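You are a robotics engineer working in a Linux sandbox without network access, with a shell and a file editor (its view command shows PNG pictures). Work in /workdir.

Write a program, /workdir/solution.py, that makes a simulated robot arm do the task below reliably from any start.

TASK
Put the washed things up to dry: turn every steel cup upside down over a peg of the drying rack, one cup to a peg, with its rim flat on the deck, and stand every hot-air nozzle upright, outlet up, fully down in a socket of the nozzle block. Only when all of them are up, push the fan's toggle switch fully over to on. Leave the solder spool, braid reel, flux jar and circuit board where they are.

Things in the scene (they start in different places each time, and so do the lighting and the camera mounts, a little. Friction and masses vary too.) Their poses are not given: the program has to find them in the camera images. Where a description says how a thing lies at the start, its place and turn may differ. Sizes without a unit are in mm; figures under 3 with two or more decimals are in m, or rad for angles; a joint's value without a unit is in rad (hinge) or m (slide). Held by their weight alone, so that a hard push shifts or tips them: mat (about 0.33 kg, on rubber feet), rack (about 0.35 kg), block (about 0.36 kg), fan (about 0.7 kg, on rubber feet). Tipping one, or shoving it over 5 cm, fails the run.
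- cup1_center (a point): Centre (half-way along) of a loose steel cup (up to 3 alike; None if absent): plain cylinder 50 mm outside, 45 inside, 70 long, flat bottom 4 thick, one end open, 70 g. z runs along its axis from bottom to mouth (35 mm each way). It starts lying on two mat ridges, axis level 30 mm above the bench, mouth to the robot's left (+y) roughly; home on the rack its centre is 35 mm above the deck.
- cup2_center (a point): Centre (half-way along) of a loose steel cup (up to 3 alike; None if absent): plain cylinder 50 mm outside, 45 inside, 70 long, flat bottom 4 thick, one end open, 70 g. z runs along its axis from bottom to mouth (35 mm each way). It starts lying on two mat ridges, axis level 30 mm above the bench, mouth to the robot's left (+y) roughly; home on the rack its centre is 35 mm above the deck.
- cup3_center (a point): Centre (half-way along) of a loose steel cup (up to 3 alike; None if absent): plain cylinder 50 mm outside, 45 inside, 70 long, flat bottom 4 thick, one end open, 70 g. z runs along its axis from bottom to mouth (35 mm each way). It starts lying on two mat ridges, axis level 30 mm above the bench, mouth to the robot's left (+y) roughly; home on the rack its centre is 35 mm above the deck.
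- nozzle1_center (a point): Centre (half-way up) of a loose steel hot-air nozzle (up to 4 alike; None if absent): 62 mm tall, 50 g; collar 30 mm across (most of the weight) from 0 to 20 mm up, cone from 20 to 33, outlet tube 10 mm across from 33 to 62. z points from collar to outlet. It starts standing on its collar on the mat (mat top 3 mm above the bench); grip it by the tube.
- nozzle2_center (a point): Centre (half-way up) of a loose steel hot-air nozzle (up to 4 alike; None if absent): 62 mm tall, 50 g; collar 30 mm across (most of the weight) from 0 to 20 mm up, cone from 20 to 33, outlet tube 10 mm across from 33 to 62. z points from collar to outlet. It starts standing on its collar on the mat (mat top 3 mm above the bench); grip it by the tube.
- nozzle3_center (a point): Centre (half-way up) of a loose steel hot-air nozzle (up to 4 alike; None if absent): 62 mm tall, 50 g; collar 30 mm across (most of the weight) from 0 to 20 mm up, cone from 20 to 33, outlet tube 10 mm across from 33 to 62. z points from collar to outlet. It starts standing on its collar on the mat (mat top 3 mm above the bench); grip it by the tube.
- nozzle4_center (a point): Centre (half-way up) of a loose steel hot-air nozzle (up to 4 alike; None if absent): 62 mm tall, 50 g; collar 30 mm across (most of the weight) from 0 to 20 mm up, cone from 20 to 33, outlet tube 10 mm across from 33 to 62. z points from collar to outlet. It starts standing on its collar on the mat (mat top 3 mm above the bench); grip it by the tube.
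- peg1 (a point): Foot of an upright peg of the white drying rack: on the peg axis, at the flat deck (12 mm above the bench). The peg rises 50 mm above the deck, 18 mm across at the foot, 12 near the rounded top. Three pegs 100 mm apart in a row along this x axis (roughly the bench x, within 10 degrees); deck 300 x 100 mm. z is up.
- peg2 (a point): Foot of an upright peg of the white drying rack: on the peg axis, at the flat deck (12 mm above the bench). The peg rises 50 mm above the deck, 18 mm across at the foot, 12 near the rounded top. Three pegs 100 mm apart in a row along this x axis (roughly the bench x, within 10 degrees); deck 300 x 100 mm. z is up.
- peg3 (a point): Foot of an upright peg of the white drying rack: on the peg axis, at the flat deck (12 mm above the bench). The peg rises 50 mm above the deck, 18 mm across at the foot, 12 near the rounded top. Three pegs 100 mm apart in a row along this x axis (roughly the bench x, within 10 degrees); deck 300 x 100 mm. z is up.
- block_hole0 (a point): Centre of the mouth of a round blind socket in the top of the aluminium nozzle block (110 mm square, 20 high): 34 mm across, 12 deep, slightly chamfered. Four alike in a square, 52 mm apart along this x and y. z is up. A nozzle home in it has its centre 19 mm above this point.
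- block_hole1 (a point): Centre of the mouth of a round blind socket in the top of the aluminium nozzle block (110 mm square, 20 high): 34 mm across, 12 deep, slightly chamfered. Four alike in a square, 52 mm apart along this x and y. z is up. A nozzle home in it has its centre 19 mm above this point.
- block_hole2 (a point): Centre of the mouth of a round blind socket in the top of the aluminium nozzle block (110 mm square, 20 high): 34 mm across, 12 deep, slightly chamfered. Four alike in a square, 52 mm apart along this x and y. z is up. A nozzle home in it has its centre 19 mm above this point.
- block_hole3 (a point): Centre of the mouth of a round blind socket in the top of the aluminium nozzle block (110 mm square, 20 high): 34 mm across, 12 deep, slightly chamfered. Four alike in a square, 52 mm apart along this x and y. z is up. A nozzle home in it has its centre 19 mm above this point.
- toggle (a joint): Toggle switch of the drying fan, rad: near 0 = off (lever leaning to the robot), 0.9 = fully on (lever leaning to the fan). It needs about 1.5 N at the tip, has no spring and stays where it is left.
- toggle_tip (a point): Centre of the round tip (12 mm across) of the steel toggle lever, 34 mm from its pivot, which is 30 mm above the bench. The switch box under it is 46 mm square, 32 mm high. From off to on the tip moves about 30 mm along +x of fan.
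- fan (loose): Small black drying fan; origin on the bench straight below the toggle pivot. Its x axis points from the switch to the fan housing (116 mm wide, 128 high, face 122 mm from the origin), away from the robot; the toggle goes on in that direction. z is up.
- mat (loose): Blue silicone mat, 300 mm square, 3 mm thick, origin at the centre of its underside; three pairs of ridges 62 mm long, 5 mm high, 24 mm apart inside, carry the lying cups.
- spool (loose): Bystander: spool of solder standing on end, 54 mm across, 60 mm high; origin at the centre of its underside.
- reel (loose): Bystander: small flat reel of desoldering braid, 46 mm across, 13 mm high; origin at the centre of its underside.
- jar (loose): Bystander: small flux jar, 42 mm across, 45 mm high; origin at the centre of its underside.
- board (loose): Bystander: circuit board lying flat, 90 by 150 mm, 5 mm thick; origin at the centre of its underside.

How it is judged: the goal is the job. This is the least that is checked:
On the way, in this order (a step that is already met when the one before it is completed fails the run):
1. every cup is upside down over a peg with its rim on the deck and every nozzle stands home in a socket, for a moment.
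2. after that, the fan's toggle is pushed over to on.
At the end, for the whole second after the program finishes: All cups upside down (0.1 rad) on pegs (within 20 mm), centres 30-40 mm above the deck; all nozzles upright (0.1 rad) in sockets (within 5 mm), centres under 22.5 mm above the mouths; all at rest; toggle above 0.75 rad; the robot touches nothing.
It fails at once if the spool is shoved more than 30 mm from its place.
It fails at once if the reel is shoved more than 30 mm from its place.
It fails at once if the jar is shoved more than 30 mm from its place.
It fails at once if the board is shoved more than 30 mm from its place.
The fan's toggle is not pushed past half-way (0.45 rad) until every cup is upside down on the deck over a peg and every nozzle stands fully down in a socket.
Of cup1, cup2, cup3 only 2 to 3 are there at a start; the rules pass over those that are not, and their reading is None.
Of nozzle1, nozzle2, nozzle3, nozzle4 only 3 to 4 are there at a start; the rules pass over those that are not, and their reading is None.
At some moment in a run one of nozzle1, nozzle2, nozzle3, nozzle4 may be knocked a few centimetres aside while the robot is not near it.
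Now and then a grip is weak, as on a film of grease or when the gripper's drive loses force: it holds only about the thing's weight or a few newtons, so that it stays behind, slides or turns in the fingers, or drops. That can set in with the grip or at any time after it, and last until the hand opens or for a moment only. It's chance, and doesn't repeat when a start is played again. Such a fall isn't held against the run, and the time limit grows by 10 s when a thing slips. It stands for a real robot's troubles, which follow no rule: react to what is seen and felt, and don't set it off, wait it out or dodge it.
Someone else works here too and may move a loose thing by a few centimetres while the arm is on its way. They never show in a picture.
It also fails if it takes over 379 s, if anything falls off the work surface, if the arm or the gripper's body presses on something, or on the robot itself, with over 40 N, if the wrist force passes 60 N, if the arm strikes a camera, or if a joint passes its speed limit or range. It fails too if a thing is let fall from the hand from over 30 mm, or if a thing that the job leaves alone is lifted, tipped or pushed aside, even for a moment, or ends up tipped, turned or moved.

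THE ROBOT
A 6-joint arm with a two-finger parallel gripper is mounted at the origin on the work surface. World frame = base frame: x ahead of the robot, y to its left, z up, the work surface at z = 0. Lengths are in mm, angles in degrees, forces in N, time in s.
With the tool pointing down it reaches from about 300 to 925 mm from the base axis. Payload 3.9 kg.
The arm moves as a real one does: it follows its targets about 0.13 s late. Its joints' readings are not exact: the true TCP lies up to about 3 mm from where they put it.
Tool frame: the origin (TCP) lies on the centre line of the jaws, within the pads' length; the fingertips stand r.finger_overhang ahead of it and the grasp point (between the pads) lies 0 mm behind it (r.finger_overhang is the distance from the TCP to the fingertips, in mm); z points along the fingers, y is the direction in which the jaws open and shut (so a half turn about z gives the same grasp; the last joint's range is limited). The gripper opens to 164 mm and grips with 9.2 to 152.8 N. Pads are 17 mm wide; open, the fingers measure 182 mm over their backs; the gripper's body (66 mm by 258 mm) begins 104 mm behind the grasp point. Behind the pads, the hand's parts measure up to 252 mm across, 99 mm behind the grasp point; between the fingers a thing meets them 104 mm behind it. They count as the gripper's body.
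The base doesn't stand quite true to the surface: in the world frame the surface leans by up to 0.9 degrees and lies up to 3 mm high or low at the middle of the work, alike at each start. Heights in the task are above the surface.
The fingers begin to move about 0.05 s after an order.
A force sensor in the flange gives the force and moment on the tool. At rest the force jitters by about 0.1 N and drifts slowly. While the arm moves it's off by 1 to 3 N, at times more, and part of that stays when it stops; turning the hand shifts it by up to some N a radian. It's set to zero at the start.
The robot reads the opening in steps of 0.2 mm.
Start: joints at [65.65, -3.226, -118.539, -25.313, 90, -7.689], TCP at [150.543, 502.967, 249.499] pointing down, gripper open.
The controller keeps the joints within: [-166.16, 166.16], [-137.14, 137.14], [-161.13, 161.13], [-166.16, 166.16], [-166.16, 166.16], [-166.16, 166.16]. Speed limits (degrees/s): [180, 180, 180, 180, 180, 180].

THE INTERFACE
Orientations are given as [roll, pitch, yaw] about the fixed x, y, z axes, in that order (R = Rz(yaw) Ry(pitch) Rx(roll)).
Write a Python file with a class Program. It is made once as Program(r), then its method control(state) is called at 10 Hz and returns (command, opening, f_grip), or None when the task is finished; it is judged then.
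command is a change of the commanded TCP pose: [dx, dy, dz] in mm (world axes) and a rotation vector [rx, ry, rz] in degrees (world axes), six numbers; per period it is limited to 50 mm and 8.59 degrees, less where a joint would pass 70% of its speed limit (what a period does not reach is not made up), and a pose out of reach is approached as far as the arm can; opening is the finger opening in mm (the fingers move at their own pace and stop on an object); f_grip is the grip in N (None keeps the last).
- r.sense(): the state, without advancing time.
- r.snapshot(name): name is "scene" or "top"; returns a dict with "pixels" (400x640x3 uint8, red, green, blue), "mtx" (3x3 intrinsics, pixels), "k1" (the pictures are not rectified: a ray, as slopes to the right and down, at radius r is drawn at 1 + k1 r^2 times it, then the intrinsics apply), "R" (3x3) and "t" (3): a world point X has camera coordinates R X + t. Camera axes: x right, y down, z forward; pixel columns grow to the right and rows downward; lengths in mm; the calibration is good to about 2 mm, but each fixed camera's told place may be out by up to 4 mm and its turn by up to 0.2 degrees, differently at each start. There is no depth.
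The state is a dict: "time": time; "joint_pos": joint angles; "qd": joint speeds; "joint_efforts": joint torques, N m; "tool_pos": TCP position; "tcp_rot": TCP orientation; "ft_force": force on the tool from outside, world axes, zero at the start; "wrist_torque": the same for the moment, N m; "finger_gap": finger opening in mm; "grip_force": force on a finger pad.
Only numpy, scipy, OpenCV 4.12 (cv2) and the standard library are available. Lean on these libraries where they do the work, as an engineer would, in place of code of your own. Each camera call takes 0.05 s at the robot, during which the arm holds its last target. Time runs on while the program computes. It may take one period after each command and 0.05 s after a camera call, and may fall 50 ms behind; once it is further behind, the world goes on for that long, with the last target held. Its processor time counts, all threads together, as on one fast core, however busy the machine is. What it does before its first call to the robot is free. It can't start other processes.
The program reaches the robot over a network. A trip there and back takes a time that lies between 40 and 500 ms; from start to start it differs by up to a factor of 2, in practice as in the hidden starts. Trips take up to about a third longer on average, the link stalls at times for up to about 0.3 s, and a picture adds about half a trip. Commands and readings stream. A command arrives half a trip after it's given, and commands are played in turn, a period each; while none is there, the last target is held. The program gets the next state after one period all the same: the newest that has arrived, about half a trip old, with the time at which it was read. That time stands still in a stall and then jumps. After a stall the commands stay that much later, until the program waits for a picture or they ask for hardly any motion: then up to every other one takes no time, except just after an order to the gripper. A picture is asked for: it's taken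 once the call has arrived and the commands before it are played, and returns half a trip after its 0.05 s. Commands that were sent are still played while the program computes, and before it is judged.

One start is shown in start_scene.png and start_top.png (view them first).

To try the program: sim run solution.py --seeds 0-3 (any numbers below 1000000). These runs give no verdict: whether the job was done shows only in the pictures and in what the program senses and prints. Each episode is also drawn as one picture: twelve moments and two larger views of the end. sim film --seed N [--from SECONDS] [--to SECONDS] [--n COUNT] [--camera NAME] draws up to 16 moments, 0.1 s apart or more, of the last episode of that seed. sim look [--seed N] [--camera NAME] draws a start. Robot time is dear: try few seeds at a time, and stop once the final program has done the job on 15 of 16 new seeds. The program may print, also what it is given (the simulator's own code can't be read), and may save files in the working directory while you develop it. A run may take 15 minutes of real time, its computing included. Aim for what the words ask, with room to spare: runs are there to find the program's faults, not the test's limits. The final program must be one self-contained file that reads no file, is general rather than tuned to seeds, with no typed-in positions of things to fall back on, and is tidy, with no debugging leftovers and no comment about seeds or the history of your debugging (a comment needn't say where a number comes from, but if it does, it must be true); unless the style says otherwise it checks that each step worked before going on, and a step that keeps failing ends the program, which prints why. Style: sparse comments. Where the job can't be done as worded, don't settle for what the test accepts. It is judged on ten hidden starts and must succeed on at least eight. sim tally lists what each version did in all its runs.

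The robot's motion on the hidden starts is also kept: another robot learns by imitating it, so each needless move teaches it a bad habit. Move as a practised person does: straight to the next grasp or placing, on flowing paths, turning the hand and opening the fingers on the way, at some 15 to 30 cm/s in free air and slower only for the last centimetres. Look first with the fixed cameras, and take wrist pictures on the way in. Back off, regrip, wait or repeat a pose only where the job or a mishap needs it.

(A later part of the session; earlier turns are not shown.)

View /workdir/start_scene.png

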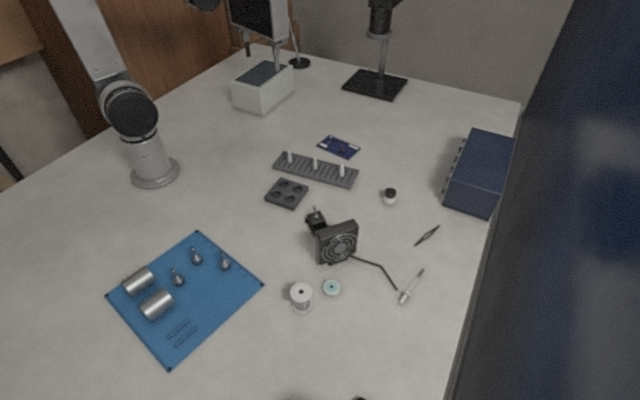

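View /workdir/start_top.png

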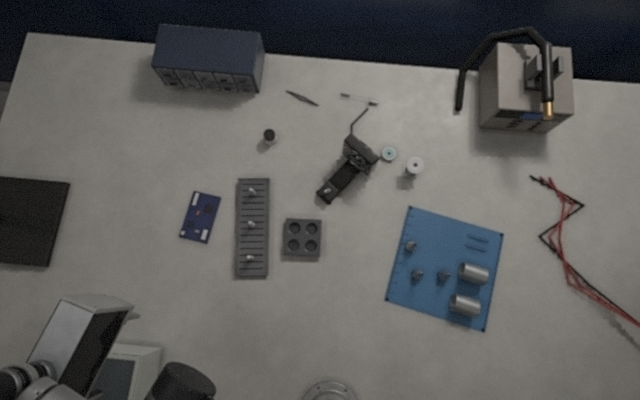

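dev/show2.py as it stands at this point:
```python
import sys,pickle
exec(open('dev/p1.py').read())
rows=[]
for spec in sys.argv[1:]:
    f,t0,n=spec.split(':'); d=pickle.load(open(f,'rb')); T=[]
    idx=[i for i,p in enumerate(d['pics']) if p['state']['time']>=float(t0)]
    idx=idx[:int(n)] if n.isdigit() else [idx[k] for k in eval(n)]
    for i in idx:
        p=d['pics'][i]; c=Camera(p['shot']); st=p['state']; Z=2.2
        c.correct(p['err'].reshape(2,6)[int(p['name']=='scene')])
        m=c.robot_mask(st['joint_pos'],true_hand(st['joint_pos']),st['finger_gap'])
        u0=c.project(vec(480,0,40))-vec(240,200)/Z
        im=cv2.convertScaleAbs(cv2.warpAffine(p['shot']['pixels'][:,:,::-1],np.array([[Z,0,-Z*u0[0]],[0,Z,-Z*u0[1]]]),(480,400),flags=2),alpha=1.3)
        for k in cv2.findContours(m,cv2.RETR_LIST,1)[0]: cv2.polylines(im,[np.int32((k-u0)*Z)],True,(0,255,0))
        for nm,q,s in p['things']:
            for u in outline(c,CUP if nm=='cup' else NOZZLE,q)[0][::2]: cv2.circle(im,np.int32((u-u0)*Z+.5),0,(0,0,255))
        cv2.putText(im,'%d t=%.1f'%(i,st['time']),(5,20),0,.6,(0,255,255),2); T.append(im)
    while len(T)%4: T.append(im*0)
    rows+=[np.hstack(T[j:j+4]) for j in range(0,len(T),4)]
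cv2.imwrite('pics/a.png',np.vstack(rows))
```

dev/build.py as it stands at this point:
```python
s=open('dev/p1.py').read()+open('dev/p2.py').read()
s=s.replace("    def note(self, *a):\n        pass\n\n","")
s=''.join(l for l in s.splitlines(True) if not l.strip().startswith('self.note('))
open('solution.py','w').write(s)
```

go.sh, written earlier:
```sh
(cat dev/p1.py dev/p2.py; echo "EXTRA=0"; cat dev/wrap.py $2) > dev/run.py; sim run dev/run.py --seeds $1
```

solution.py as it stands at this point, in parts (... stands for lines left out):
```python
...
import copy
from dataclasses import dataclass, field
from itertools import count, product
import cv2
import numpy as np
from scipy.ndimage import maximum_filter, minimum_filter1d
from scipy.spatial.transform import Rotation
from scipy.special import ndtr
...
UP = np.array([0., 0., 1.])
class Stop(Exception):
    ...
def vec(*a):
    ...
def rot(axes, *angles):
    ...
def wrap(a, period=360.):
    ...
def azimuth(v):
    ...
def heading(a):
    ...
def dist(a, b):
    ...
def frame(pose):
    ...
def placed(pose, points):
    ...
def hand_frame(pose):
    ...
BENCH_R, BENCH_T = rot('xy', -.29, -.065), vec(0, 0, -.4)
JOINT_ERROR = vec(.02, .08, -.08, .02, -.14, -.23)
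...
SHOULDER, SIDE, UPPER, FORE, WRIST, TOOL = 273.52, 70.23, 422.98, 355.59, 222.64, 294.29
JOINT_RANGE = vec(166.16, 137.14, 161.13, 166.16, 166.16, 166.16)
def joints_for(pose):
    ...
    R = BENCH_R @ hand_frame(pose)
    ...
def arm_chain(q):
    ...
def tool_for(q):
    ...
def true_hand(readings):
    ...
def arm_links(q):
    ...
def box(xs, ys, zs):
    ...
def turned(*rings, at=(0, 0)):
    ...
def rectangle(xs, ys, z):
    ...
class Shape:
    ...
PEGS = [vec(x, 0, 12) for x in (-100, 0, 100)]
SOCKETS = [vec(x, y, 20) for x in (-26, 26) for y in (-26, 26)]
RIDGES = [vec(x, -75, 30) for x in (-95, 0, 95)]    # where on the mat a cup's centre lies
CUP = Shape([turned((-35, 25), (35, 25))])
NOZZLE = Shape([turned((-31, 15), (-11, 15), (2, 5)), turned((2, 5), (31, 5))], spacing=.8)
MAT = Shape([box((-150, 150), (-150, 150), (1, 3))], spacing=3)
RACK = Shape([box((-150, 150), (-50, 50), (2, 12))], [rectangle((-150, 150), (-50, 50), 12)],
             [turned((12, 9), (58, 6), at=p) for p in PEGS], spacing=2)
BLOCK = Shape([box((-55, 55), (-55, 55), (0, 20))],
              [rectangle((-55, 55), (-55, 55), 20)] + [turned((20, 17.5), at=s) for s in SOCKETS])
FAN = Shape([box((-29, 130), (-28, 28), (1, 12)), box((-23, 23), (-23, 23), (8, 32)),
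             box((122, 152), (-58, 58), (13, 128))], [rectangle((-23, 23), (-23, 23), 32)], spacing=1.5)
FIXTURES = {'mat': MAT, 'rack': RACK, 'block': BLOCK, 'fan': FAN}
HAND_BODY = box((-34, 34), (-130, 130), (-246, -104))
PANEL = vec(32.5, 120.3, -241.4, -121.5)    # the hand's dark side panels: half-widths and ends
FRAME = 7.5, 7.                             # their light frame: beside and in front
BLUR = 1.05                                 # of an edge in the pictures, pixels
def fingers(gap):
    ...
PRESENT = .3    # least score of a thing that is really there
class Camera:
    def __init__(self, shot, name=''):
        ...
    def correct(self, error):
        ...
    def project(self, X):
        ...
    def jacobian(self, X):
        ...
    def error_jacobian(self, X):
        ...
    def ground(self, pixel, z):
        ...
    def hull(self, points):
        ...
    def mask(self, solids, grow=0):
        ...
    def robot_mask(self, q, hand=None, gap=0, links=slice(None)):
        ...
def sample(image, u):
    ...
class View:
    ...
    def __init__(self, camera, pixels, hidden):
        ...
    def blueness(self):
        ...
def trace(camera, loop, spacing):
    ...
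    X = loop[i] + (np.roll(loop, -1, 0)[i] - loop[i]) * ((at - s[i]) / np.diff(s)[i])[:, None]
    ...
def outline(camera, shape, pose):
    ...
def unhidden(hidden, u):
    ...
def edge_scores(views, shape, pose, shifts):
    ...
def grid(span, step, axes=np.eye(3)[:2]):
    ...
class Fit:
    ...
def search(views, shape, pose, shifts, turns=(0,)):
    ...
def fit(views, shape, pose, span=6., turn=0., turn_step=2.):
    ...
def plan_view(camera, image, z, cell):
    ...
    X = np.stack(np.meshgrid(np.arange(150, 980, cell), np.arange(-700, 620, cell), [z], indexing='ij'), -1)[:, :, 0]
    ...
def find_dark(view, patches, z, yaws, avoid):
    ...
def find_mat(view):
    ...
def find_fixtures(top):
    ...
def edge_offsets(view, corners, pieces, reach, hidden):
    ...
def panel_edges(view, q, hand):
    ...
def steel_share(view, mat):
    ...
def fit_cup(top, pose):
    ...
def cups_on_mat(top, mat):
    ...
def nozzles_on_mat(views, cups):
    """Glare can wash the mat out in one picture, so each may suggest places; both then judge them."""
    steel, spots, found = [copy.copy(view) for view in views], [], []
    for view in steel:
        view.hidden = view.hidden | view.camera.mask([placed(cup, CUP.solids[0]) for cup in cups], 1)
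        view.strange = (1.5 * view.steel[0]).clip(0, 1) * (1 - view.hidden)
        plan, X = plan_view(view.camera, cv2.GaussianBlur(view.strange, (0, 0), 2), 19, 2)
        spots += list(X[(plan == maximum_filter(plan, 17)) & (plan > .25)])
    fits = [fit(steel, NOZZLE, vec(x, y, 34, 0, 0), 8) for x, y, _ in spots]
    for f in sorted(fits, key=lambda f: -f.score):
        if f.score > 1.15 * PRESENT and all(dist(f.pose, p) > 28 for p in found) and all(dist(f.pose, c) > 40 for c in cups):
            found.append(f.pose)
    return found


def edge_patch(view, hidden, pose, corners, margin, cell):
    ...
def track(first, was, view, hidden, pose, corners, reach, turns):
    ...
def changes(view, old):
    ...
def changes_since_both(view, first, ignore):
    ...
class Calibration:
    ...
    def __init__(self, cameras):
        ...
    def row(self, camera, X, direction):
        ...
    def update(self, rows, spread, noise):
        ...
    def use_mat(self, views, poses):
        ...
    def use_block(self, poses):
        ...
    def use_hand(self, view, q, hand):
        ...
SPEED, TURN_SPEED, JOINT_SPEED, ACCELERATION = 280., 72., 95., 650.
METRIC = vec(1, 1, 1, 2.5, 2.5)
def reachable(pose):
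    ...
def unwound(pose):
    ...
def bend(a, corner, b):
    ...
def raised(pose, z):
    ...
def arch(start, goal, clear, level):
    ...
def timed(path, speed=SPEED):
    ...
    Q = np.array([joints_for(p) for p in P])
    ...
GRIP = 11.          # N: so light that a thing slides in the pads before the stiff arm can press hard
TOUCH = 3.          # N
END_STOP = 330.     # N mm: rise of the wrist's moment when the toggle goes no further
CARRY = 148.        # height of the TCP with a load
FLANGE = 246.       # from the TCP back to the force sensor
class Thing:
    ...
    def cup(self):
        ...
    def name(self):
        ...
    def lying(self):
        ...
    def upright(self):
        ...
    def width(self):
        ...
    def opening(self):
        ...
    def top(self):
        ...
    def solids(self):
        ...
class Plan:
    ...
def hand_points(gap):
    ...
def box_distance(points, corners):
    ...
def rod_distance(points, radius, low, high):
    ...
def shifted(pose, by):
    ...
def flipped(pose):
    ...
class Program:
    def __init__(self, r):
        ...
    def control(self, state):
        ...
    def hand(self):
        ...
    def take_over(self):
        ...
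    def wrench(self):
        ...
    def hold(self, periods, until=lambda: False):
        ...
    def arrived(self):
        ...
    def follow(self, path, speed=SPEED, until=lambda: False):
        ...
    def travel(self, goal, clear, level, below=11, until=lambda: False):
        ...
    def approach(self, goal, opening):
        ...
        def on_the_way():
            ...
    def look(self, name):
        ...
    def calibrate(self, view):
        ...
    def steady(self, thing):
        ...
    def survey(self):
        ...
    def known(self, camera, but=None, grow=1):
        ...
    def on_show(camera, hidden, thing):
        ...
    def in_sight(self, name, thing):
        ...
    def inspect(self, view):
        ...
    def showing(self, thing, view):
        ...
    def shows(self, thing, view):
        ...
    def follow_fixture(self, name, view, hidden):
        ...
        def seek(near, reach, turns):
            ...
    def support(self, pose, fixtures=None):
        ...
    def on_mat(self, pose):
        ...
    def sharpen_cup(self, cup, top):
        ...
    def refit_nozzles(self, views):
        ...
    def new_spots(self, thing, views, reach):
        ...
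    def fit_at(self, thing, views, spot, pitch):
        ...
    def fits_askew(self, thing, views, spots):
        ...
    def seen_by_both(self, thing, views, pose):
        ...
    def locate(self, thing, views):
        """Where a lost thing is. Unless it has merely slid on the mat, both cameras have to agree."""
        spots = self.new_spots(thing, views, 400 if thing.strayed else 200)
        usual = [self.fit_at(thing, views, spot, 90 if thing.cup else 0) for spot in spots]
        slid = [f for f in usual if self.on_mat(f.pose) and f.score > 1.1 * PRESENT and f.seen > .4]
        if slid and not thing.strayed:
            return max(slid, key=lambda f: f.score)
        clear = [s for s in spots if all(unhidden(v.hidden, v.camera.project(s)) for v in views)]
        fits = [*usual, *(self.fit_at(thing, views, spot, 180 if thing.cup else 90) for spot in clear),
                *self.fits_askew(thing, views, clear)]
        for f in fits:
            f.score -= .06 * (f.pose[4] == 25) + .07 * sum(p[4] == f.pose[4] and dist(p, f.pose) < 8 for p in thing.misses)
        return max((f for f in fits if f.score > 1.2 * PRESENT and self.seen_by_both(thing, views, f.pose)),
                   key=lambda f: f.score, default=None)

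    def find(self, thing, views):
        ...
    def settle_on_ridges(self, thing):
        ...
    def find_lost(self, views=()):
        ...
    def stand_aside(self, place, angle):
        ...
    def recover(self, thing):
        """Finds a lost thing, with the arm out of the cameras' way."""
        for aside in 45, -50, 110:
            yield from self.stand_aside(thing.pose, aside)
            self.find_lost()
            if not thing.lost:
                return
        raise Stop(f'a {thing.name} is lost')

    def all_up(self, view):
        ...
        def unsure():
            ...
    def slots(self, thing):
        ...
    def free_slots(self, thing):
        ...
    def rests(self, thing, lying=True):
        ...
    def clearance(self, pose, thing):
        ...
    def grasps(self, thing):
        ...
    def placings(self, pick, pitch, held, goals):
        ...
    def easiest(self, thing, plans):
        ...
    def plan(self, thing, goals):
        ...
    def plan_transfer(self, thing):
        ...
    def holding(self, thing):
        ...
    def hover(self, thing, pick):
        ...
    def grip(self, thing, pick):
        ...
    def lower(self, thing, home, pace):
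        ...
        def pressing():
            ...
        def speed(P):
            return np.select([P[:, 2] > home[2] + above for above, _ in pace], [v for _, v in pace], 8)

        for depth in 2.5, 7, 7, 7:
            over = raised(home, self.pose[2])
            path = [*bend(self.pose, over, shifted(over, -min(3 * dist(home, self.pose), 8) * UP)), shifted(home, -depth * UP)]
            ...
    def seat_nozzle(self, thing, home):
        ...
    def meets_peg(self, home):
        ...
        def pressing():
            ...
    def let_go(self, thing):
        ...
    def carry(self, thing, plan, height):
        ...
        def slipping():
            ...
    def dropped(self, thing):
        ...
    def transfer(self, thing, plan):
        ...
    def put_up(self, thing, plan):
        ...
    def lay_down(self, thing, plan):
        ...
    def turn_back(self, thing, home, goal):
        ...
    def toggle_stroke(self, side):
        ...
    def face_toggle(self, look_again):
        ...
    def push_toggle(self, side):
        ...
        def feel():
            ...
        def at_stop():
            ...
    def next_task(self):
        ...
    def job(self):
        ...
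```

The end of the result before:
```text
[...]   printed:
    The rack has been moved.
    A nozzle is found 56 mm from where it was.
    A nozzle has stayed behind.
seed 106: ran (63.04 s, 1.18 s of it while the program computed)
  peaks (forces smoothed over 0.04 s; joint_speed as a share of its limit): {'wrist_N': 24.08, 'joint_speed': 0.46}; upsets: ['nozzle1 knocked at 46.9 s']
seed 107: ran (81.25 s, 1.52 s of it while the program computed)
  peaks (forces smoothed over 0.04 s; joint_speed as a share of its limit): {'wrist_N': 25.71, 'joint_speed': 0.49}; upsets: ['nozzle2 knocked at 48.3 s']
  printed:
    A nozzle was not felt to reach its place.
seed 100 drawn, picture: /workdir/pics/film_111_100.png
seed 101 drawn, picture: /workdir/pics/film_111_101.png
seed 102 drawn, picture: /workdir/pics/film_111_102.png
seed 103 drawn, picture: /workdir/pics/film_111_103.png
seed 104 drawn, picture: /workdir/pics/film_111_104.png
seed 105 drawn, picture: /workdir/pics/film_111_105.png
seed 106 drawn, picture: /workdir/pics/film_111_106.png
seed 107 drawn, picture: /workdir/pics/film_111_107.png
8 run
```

```bash
cd /workdir; bash dev/go.sh 101 > /tmp/o.txt; grep -v "fixture\|calib\|sharpen\|moved .* [01]\|placed\|cup" /tmp/o.txt | cut -c1-330; f=$(ls data/r_*); python3 dev/show2.py $f:24:12
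```

View /workdir/pics/a.png

```text
seed 101: ran (69.65 s, 1.48 s of it while the program computed)
  peaks (forces smoothed over 0.04 s; joint_speed as a share of its limit): {'wrist_N': 25.46, 'joint_speed': 0.44}; upsets: ['nozzle1 knocked at 28.5 s']
  printed:
    6.4 waiting top nozzle 0.74 0.74 1.0 [1.5 0.  0.  0.  0. ]
    6.4 waiting top nozzle 0.57 0.57 1.0 [ 1.5 -1.5  0.   0.   0. ]
    6.4 waiting top nozzle 0.68 0.68 1.0 [-1.5 -1.5  0.   0.   0. ]
    12.1 waiting scene nozzle 0.52 0.52 1.0 [-1.5  0.   0.   0.   0. ]
    12.1 waiting scene nozzle 0.57 0.57 1.0 [0. 0. 0. 0. 0.]
    12.1 waiting scene nozzle 0.41 0.41 1.0 [1.5 0.  0.  0.  0. ]
    12.7 waiting top nozzle 0.71 0.71 1.0 [1.5 0.  0.  0.  0. ]
    12.7 waiting top nozzle 0.52 0.52 1.0 [ 0.  -1.5  0.   0.   0. ]
    12.7 waiting top nozzle 0.67 0.67 1.0 [ 0.  -1.5  0.   0.   0. ]
    18.8 waiting top nozzle 0.72 0.72 1.0 [1.5 0.  0.  0.  0. ]
    18.8 waiting top nozzle 0.54 0.54 1.0 [ 1.5 -1.5  0.   0.   0. ]
    18.8 waiting top nozzle 0.67 0.67 1.0 [1.5 0.  0.  0.  0. ]
    24.5 waiting scene nozzle 0.51 0.51 1.0 [-1.5  0.   0.   0.   0. ]
    24.5 waiting scene nozzle 0.57 0.57 1.0 [0. 0. 0. 0. 0.]
    24.5 waiting scene nozzle 0.42 0.42 1.0 [1.5 0.  0.  0.  0. ]
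    26.8 plan nozzle [ 549.99 -144.87   61.    120.      0.  ] [413.95 226.56  66.   120.     0.  ] 1
    30.4 waiting scene nozzle 0.49 0.49 1.0 [-3.   1.5  0.   0.   0. ]
    30.4 waiting scene nozzle 0.65 0.65 1.0 [0. 0. 0. 0. 0.]
    30.4 waiting scene nozzle 0.06 0.1 1.0 [ 4.5 -4.5  0.   0.   0. ]
    30.4 missing nozzle scene
    31.0 usual nozzle [(0.41, 0.24, array([ 378.8, -115.7,   31. ,    0. ,    0. ])), (0.62, 0.57, array([ 369.3, -199.6,   34. ,    0. ,    0. ])), (0.41, 0.54, array([ 352.6, -180.3,   31. ,    0. ,    0. ]))]
    31.0 find nozzle [(0.62, 0.57, array([ 369.3, -199.6,   34. ,    0. ,    0. ]), False), (0.41, 0.24, array([ 378.8, -115.7,   31. ,    0. ,    0. ]), False), (0.41, 0.54, array([ 352.6, -180.3,   31. ,    0. ,    0. ]), False)]
    35.5 waiting scene nozzle 0.57 0.57 1.0 [0. 0. 0. 0. 0.]
    36.2 waiting top nozzle 0.53 0.53 1.0 [ 1.5 -1.5  0.   0.   0. ]
    36.2 usual nozzle [(0.61, 1.0, array([ 368.5, -199. ,   34. ,    0. ,    0. ])), (0.3, 0.5, array([392.1, 315.4,  43. ,   0. ,   0. ])), (0.23, 0.3, array([326.5, 313.5,  31. ,   0. ,   0. ]))]
    36.2 find nozzle [(0.61, 1.0, array([ 368.5, -199. ,   34. ,    0. ,    0. ]), True), (0.47, 1.0, array([ 354.9 , -190.4 ,   15.  ,  148.25,   90.  ]), True), (0.3, 0.5, array([392.1, 315.4,  43. ,   0. ,   0. ]), False), (0.23, 0.3, array([326.5, 313.5,  31. ,   0. ,   0. ]), False)]
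    A nozzle is found 53 mm from where it was.
    36.2 found [ 368.5 -199.    34.     0.     0. ] None True False False
    36.2 refit 0.55 [ 0.3 -0.3  0.   0.   0. ]
    38.9 touch nozzle -0.62 [414.96 226.33  66.   120.     0.  ] [  -1.77   -1.02    7.51 -170.1   426.91   16.88]
    39.2 plan nozzle [ 368.5 -199.    61.   -30.     0. ] [466.94 224.97  66.   -30.     0.  ] 3
    46.9 waiting scene nozzle 0.56 0.56 1.0 [0. 0. 0. 0. 0.]
    48.0 touch nozzle 11.27 [466.94 224.97  66.   -30.     0.  ] [ -0.86   0.08   3.09  20.11 162.38 -10.89]
    48.4 rim [ -3.63   0.17  13.8   36.31 905.42 -26.18] [-3.    0.12 -0.  ] 8.49
    51.2 touch nozzle -0.32 [463.94 225.09  65.69 -30.     0.  ] [  -0.91   -1.34    4.94 -261.76   33.51  -26.9 ]
    51.5 plan nozzle [ 617.89 -253.1    61.    -45.      0.  ] [413.59 174.35  66.   -45.     0.  ] 0
    54.7 waiting scene nozzle 0.56 0.56 1.0 [0. 0. 0. 0. 0.]
    61.3 touch nozzle -0.69 [413.59 174.35  66.   -45.     0.  ] [  -1.6    -1.3     6.5  -219.34  351.85   -0.68]
    66.7 toggle True [1316. 1165. 1144. 1096.  572.  357.  143.  -23. -104. -178. -238. -311. -389. -521.  832.]
    /workdir/data/r_34039.pkl slow [(0.0, 0.55), (29.8, 0.21), (34.9, 0.31)]
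seed 101 drawn, picture: /workdir/pics/film_112_101.png
1 run
```

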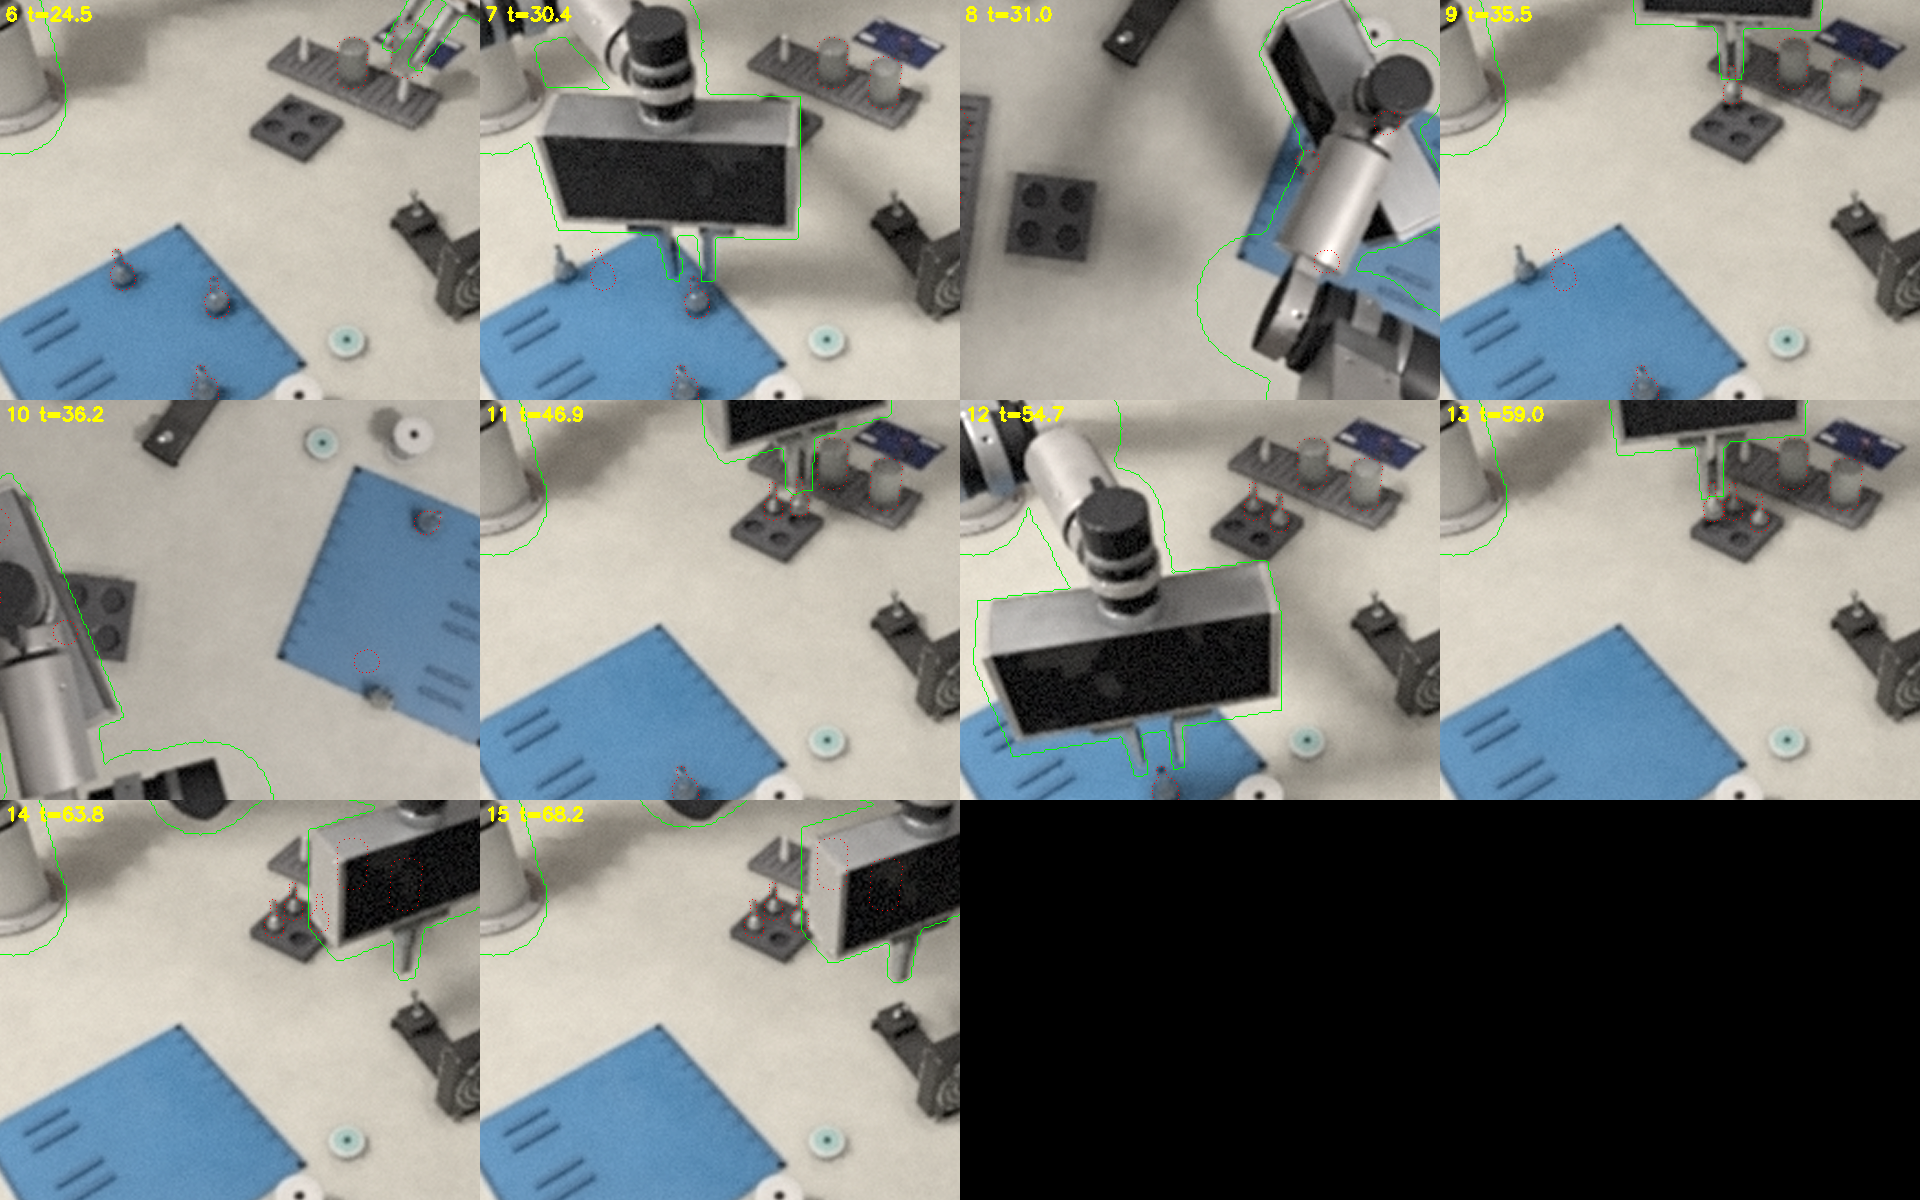

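```bash
cd /workdir; mkdir -p data/b4; mv data/r_* data/b4/; cat > /tmp/e.py <<'E'
exec(open('dev/ed.py').read())
cut(P2,"        slid = [f for","        clear = [s for",'''        best = max(usual, key=lambda f: f.score * min(f.seen, .45) / (1 + (dist(f.pose, thing.pose) / 300) ** 2))
        needed = 1.1 if self.seen_by_both(thing, views, best.pose) else 1.5
        if not thing.strayed and self.on_mat(best.pose) and best.score > needed * PRESENT and best.seen > .4:
            return best
''')
sub(P2,"""            if not thing.lost:
                return
        raise Stop(f'a {thing.name} is lost')""","""            if not thing.lost:
                return
            # It may have been taken into the pictures of the empty scene.
            self.empty = {name: copy.copy(view) for name, view in self.first.items()}
        raise Stop(f'a {thing.name} is lost')""")
sub(P1,"""        if f.score > 1.15 * PRESENT and all(dist(f.pose, p) > 28 for p in found) and all(dist(f.pose, c) > 40 for c in cups):""",
"""        apart = all(dist(f.pose, p) > 28 for p in found) and all(dist(f.pose, cup) > 40 for cup in cups)
        if apart and f.score > 1.15 * PRESENT:""")
sub(P2,"""            path = [*bend(self.pose, over, shifted(over, -min(3 * dist(home, self.pose), 8) * UP)), shifted(home, -depth * UP)]""",
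"""            aligned = shifted(over, -min(3 * dist(home, self.pose), 8) * UP)
            path = [*bend(self.pose, over, aligned), shifted(home, -depth * UP)]""")
E
python3 /tmp/e.py; python3 dev/build.py; python3 - <<'E'
import cv2,numpy as np
T=[cv2.imread('/workdir/pics/film_111_%d.png'%s)[675:] for s in (100,102,103,104,105,106,107)]
T=[cv2.convertScaleAbs(np.hstack([t[90:400,90:480],t[60:370,740:1130]]),alpha=1.5) for t in T]; T.append(T[0]*0)
cv2.imwrite('/workdir/pics/a.png',cv2.resize(np.vstack([np.hstack(T[i:i+2]) for i in range(0,8,2)]),None,fx=1.25,fy=1.25,interpolation=2))
E
```

View /workdir/pics/a.png

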